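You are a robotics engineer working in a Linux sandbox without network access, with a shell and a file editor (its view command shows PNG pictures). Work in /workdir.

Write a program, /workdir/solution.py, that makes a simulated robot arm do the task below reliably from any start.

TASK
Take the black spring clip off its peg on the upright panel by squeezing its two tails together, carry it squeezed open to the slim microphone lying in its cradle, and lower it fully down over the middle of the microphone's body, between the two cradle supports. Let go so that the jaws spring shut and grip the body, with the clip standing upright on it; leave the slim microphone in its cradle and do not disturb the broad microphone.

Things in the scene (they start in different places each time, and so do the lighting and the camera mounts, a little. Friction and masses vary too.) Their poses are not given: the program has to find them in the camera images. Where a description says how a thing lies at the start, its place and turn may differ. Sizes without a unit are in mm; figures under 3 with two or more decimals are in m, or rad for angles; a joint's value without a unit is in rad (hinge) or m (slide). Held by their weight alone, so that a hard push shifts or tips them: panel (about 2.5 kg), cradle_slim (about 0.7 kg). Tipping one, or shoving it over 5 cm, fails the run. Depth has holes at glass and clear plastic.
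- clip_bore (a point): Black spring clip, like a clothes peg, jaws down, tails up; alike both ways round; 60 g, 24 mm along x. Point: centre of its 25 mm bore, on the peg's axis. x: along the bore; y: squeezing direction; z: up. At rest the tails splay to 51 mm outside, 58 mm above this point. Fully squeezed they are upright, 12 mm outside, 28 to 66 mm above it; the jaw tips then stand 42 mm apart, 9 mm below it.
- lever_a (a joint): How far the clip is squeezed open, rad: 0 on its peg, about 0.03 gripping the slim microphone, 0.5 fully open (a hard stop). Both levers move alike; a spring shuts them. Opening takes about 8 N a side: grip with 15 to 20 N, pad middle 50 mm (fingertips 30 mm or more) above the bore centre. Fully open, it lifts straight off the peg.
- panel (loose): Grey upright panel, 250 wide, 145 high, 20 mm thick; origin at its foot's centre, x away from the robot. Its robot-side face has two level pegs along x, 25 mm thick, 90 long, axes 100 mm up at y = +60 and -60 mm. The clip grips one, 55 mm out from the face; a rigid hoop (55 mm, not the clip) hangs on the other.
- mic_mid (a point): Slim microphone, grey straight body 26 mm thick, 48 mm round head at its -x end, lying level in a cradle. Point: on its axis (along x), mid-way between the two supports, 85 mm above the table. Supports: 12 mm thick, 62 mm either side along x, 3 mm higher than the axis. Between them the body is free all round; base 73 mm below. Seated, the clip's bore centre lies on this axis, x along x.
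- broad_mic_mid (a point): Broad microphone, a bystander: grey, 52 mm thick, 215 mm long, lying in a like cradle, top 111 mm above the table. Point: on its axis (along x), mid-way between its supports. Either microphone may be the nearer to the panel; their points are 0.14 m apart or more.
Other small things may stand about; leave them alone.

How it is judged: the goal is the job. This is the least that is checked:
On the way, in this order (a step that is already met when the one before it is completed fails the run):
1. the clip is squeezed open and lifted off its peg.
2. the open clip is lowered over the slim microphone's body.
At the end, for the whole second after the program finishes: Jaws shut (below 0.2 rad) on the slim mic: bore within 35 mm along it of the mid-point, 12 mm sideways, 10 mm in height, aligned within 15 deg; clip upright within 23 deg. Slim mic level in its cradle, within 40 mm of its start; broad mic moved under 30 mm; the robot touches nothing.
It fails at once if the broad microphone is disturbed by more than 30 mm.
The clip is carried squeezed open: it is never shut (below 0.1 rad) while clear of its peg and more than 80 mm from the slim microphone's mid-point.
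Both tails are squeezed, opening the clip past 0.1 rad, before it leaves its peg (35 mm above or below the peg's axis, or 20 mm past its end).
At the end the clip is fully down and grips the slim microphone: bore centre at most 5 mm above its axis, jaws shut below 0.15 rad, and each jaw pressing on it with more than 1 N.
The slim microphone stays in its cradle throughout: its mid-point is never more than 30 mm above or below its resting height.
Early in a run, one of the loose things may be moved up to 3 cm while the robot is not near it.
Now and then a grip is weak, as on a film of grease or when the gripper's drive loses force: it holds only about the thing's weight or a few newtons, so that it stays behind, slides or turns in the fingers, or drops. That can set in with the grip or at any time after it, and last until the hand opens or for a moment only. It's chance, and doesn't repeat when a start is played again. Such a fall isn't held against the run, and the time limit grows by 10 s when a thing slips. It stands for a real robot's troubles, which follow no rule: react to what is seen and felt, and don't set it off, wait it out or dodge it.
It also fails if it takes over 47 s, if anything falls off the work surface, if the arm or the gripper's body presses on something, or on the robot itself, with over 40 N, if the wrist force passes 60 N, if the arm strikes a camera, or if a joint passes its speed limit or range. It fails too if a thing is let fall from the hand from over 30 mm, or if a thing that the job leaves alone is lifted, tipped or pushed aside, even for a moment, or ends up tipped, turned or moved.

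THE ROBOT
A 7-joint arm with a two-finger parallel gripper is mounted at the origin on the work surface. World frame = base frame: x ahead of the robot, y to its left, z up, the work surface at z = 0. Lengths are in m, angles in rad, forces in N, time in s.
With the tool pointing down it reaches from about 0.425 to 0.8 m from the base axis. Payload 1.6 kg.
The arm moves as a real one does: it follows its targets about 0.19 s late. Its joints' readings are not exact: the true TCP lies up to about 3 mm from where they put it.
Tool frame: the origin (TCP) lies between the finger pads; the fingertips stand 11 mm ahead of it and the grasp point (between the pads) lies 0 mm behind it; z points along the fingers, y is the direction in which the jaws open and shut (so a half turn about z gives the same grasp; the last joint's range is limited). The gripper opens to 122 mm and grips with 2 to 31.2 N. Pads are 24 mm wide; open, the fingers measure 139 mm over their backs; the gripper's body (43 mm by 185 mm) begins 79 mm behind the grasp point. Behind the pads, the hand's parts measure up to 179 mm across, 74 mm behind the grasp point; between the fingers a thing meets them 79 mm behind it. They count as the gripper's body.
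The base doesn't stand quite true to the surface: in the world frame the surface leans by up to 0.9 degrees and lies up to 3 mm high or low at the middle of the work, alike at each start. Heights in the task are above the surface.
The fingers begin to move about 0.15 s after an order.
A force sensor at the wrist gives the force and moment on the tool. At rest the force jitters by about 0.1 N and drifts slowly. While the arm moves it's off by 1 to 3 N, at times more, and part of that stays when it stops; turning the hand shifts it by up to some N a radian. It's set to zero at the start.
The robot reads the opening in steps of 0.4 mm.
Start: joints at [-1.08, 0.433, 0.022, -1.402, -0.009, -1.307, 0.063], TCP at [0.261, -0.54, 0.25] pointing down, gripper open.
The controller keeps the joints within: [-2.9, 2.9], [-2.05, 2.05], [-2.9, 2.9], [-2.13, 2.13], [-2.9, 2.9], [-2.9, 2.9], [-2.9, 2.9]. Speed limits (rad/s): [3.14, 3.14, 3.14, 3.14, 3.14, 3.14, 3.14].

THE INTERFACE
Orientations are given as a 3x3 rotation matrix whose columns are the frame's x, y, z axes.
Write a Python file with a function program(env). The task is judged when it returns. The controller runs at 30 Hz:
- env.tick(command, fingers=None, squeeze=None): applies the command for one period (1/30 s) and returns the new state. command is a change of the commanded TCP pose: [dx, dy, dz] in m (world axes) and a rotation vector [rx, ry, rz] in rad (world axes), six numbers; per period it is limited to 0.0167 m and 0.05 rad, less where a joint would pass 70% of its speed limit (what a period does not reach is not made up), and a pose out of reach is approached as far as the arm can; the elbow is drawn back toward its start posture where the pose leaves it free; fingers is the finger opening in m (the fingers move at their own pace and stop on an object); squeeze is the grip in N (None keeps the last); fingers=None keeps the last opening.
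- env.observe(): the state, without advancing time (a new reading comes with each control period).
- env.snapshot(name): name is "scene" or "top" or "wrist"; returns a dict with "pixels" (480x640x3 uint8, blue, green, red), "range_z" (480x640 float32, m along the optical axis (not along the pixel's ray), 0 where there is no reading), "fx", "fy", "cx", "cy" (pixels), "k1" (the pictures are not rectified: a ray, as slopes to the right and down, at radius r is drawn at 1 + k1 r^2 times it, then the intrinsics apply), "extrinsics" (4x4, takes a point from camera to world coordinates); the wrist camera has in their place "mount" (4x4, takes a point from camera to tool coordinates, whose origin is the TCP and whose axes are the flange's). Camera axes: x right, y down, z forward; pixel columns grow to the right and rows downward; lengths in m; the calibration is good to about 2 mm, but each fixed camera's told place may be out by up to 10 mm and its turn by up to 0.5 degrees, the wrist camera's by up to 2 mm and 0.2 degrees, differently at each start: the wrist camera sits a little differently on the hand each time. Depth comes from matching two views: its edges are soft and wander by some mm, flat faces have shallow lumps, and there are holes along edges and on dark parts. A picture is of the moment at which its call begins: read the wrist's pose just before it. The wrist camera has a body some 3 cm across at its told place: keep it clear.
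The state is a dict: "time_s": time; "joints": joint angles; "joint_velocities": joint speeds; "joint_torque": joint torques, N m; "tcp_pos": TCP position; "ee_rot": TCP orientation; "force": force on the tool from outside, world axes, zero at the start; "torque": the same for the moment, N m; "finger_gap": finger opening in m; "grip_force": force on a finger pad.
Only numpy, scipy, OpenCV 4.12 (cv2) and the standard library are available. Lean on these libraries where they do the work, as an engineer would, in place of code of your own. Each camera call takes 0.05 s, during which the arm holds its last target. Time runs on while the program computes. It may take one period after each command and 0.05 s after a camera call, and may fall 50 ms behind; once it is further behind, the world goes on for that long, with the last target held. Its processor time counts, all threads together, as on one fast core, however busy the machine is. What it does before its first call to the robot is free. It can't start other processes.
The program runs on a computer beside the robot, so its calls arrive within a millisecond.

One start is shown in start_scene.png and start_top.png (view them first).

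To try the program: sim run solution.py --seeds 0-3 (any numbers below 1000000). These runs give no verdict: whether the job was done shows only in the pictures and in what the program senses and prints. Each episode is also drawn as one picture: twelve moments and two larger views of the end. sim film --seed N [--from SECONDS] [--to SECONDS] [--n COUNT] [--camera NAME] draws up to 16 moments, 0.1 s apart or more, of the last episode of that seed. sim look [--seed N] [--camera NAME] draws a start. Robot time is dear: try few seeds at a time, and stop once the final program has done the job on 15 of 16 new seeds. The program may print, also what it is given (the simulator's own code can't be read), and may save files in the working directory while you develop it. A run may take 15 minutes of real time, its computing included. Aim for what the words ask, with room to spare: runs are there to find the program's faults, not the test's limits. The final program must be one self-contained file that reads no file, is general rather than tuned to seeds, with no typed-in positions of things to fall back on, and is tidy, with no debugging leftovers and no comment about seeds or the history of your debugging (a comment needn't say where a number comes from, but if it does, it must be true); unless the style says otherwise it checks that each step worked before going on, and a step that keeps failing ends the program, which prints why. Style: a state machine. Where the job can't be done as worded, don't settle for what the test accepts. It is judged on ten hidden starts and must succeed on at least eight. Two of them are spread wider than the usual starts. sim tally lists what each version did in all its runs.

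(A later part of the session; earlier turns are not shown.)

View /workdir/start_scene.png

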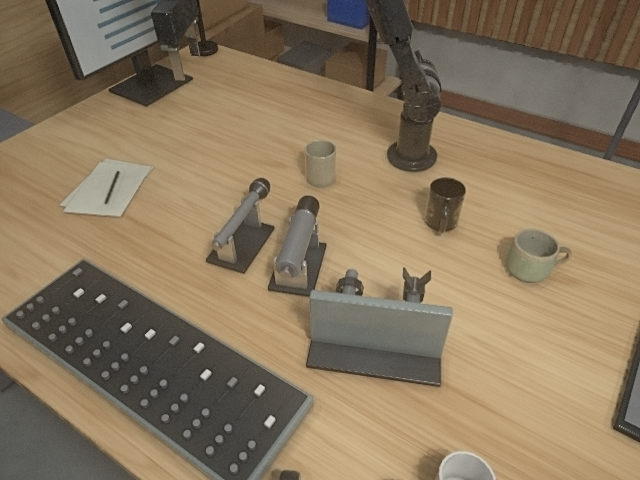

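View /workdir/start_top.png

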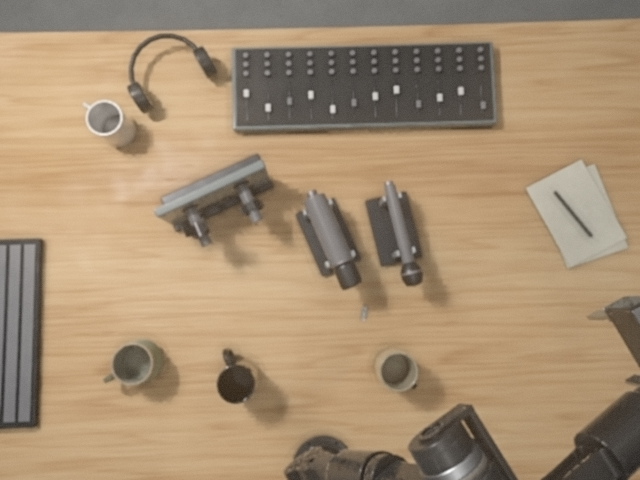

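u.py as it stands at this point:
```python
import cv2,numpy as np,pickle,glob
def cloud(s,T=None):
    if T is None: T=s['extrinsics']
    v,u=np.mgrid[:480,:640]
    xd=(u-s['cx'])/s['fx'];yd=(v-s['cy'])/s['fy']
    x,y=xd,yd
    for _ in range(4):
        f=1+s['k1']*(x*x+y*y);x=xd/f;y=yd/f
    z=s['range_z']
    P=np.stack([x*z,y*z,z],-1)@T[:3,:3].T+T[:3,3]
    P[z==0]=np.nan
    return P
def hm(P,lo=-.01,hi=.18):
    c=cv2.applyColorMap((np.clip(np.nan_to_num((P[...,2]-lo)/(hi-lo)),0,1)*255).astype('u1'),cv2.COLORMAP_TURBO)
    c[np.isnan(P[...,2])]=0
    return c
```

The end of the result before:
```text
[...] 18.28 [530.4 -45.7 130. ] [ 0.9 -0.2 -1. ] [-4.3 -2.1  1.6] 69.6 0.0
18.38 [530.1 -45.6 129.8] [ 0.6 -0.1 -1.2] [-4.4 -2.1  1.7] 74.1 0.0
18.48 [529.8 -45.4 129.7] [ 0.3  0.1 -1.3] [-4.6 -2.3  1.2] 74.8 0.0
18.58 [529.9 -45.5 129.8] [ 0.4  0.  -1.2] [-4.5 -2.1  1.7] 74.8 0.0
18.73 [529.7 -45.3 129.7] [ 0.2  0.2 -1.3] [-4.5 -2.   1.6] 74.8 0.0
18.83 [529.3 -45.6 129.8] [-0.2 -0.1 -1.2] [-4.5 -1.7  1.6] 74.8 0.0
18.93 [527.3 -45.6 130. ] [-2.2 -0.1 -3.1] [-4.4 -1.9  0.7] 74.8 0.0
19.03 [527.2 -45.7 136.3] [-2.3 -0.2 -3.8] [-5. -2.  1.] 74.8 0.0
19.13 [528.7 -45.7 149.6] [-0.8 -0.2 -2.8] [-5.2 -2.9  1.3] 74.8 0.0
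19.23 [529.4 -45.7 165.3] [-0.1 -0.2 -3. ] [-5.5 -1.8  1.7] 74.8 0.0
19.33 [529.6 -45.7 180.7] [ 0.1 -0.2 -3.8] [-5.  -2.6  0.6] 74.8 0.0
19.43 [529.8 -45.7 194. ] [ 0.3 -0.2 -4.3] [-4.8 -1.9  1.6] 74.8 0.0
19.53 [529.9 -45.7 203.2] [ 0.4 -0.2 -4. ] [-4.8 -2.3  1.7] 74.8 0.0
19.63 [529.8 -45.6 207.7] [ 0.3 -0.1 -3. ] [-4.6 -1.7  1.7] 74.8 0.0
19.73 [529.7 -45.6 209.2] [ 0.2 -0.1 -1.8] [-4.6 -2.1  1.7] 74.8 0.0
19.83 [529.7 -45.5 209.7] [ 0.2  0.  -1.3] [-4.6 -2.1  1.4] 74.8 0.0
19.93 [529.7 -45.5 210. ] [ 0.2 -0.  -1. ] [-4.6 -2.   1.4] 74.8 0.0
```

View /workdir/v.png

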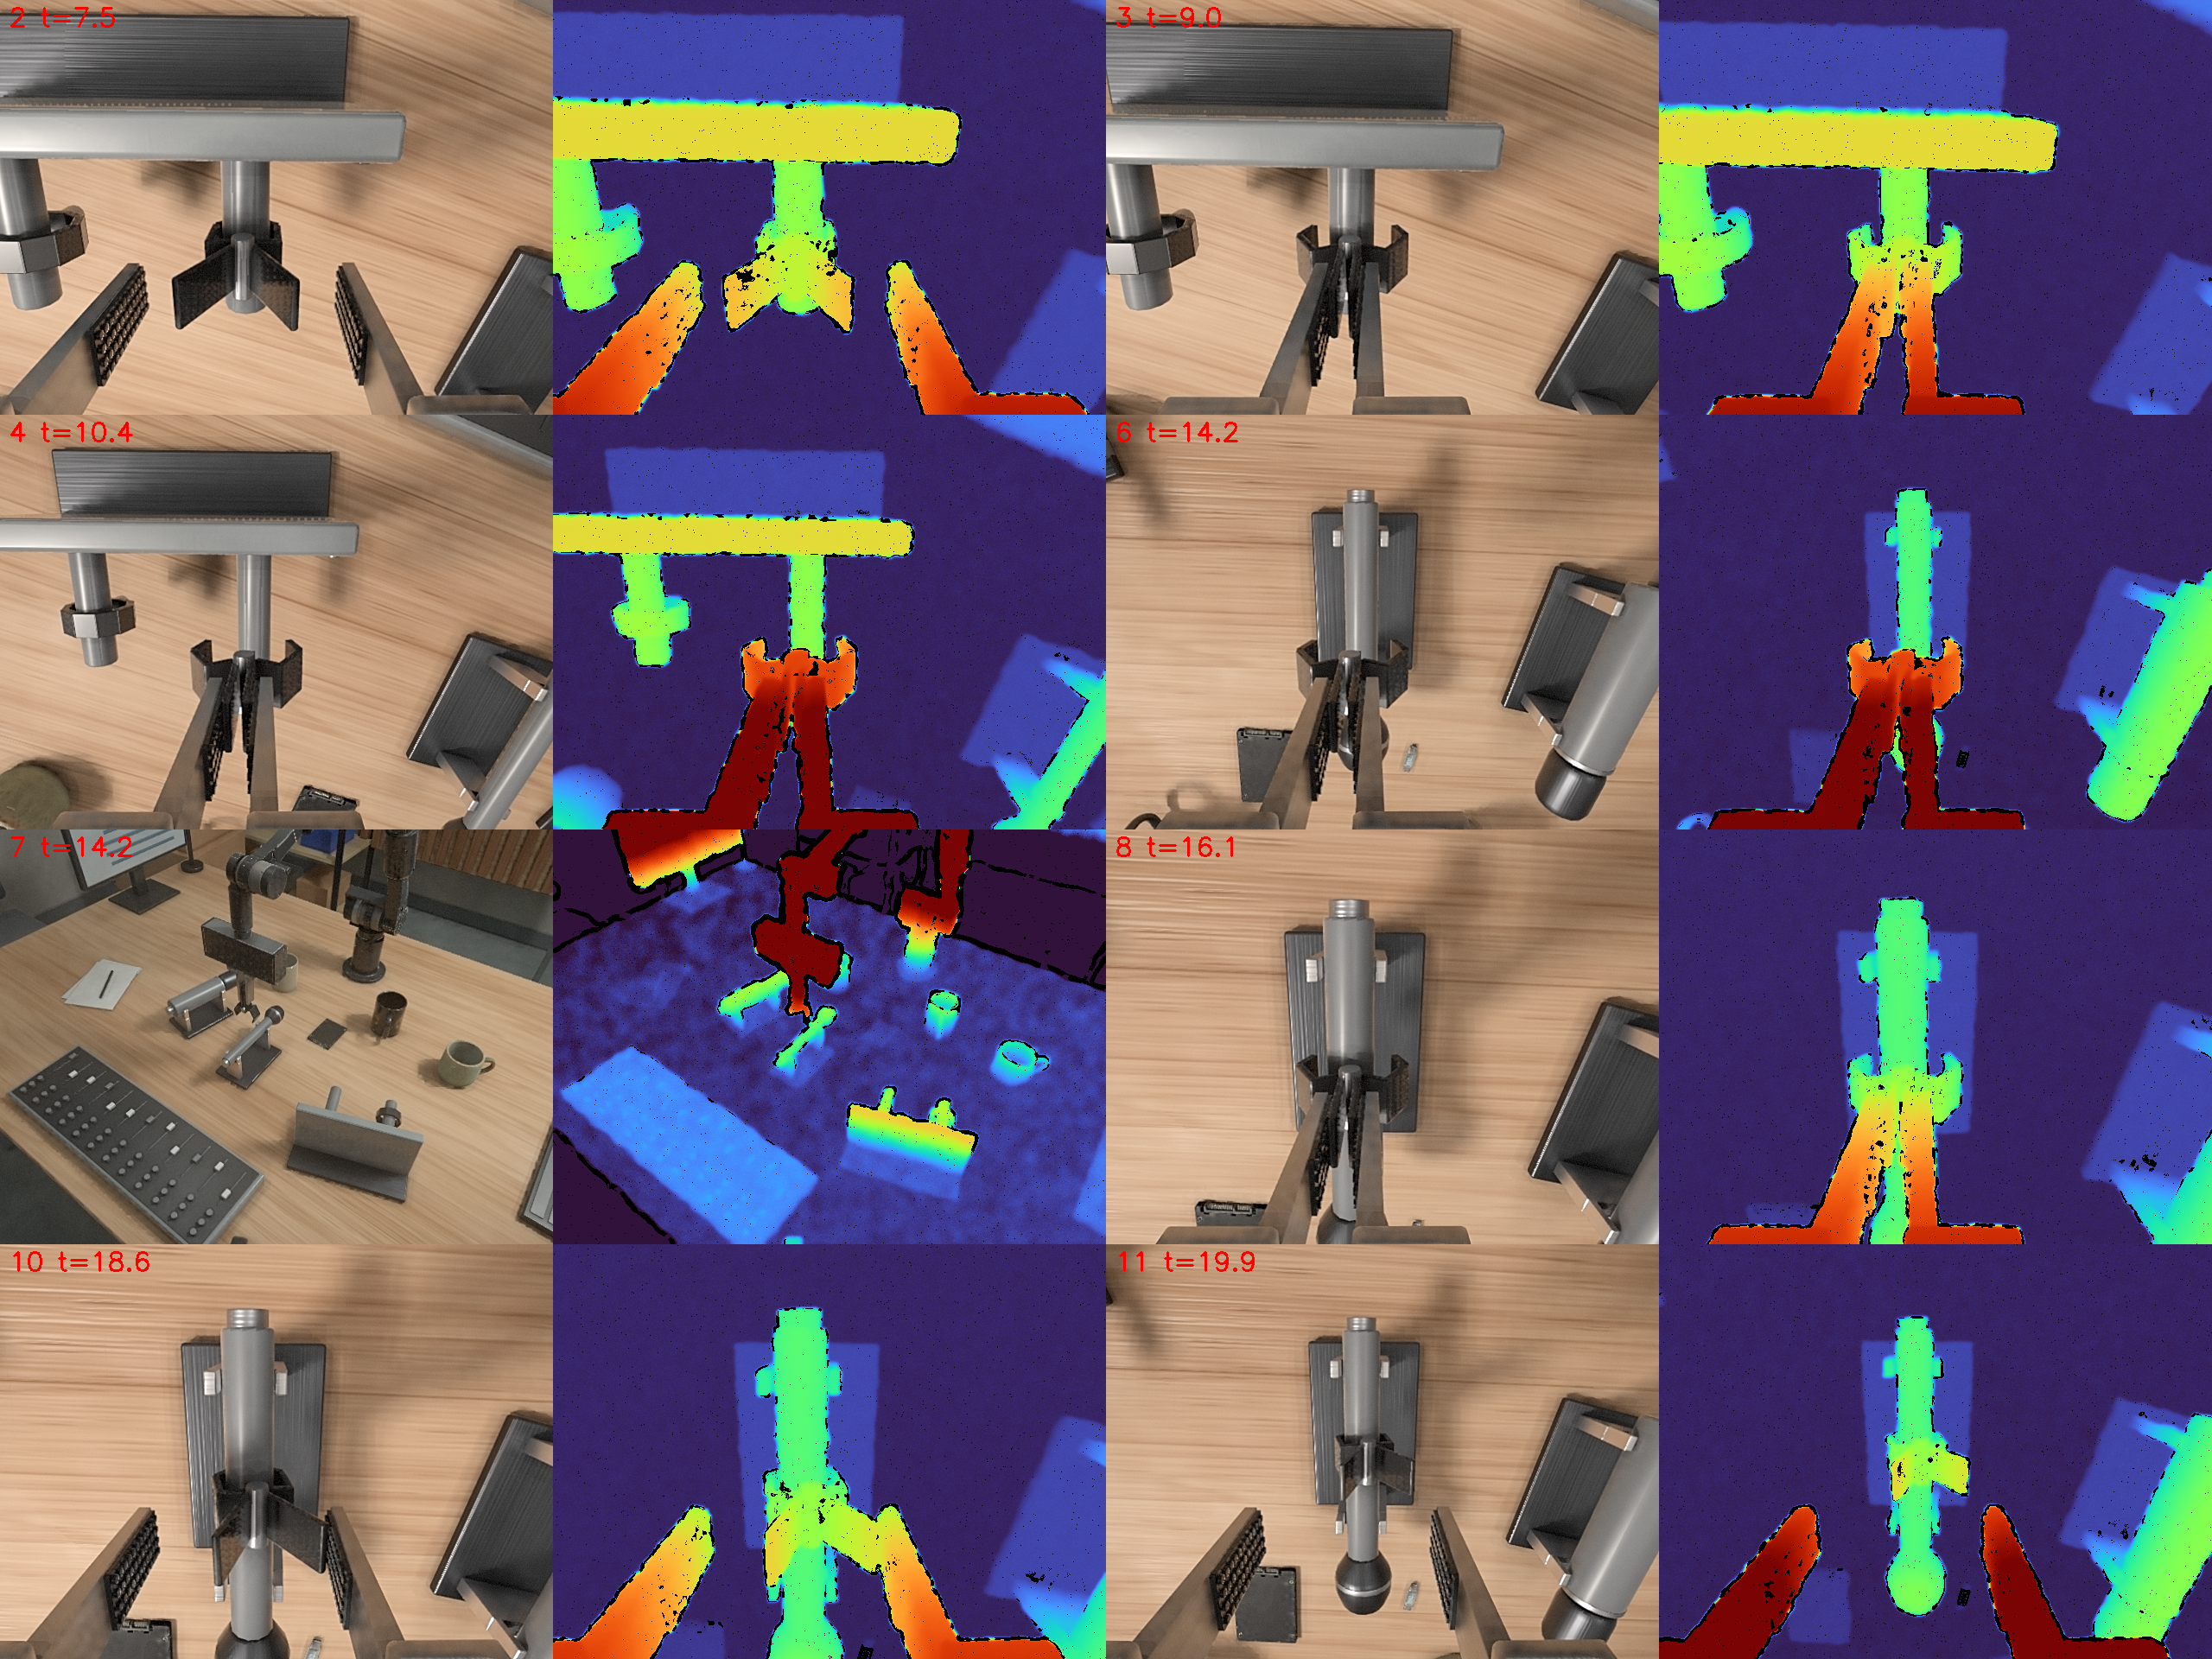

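```bash
cd /workdir; cat > a2.py <<'E'
from u import *
from scipy.spatial.transform import Rotation as Rot
from scipy.optimize import least_squares
np.set_printoptions(suppress=True,linewidth=170,precision=2)
S,log=pickle.load(open('d/r_188178685.pkl','rb'))
rows=[];cr=[]
for i in (2,4,6,8,10,11):
    c,st,s=S[i]
    T=np.eye(4);T[:3,:3]=st['ee_rot'];T[:3,3]=st['tcp_pos']
    P=cloud(s,T@s['mount']).reshape(-1,3);P=P[~np.isnan(P[:,0])]
    o,y=(np.r_[.5295,-.0455,.081],0.04) if i>4 else (st['tcp_pos']-[0,0,.05],.349)
    Q=(P-o)@Rot.from_euler('z',y).as_matrix()
    if i>4:
        k=Q[(Q[:,0]>.02)&(Q[:,0]<.08)&(abs(Q[:,1])<.012)&(Q[:,2]>.006)&(Q[:,2]<.02)]
        r=least_squares(lambda p:np.hypot(k[:,1]-p[0]-p[2]*k[:,0],k[:,2]-p[1])-.013,[0,0,0])
        b=Q[(Q[:,0]>.02)&(Q[:,0]<.08)&(abs(Q[:,1])<.06)&(abs(Q[:,2]+.073)<.004)]
        print(i,r.x*1e3,np.percentile(b[:,1],[1,99]).mean()*1e3)
    Q=Q[(abs(Q[:,1])<.045)&(abs(Q[:,0])<.1)&(Q[:,2]>-.03)&(Q[:,2]<.07)]
    ims=[]
    for a,b,w,k in((0,1,700,Q),(0,2,700,Q),(1,2,400,Q[abs(Q[:,0])<.02])):
        im=np.full((400,w,3),255,'u1')
        for g in range(-15,16):
            im[:,np.clip(w//2+g*35,0,w-1)]=200 if g else 100;im[np.clip(250+g*35,0,399)]=200 if g else 100
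        im[np.clip(250-k[:,b]*3500,0,399).astype(int),np.clip(w//2+k[:,a]*3500,0,w-1).astype(int)]=hm(k[None],-.03,.07)[0]*.7
        ims.append(im)
    if i in(2,4,10,11):rows.append(np.hstack(ims))
    cr.append(cv2.resize(s['pixels'][60:400,190:390],None,fx=2.6,fy=2.6,interpolation=cv2.INTER_CUBIC))
cv2.imwrite('v.png',np.vstack(rows));cv2.imwrite('v2.png',(255*(np.vstack([np.hstack(cr[:3]),np.hstack(cr[3:])])/255)**.6).astype('u1'))
E
python3 a2.py; sim film --seed 0 --from 17 --to 19 --n 8
```

View /workdir/v.png

View /workdir/v2.png

View /workdir/pics/film_3_0.png

```text
6 [-0.54  0.05 -7.79] -0.8375719291141768
8 [ -1.88   0.57 -14.25] -0.9096230993040945
10 [ -1.59   0.77 -15.53] -1.017530022151155
11 [ -1.7    0.07 -13.44] -0.9043638804594121
picture: /workdir/pics/part_0_0.png
```

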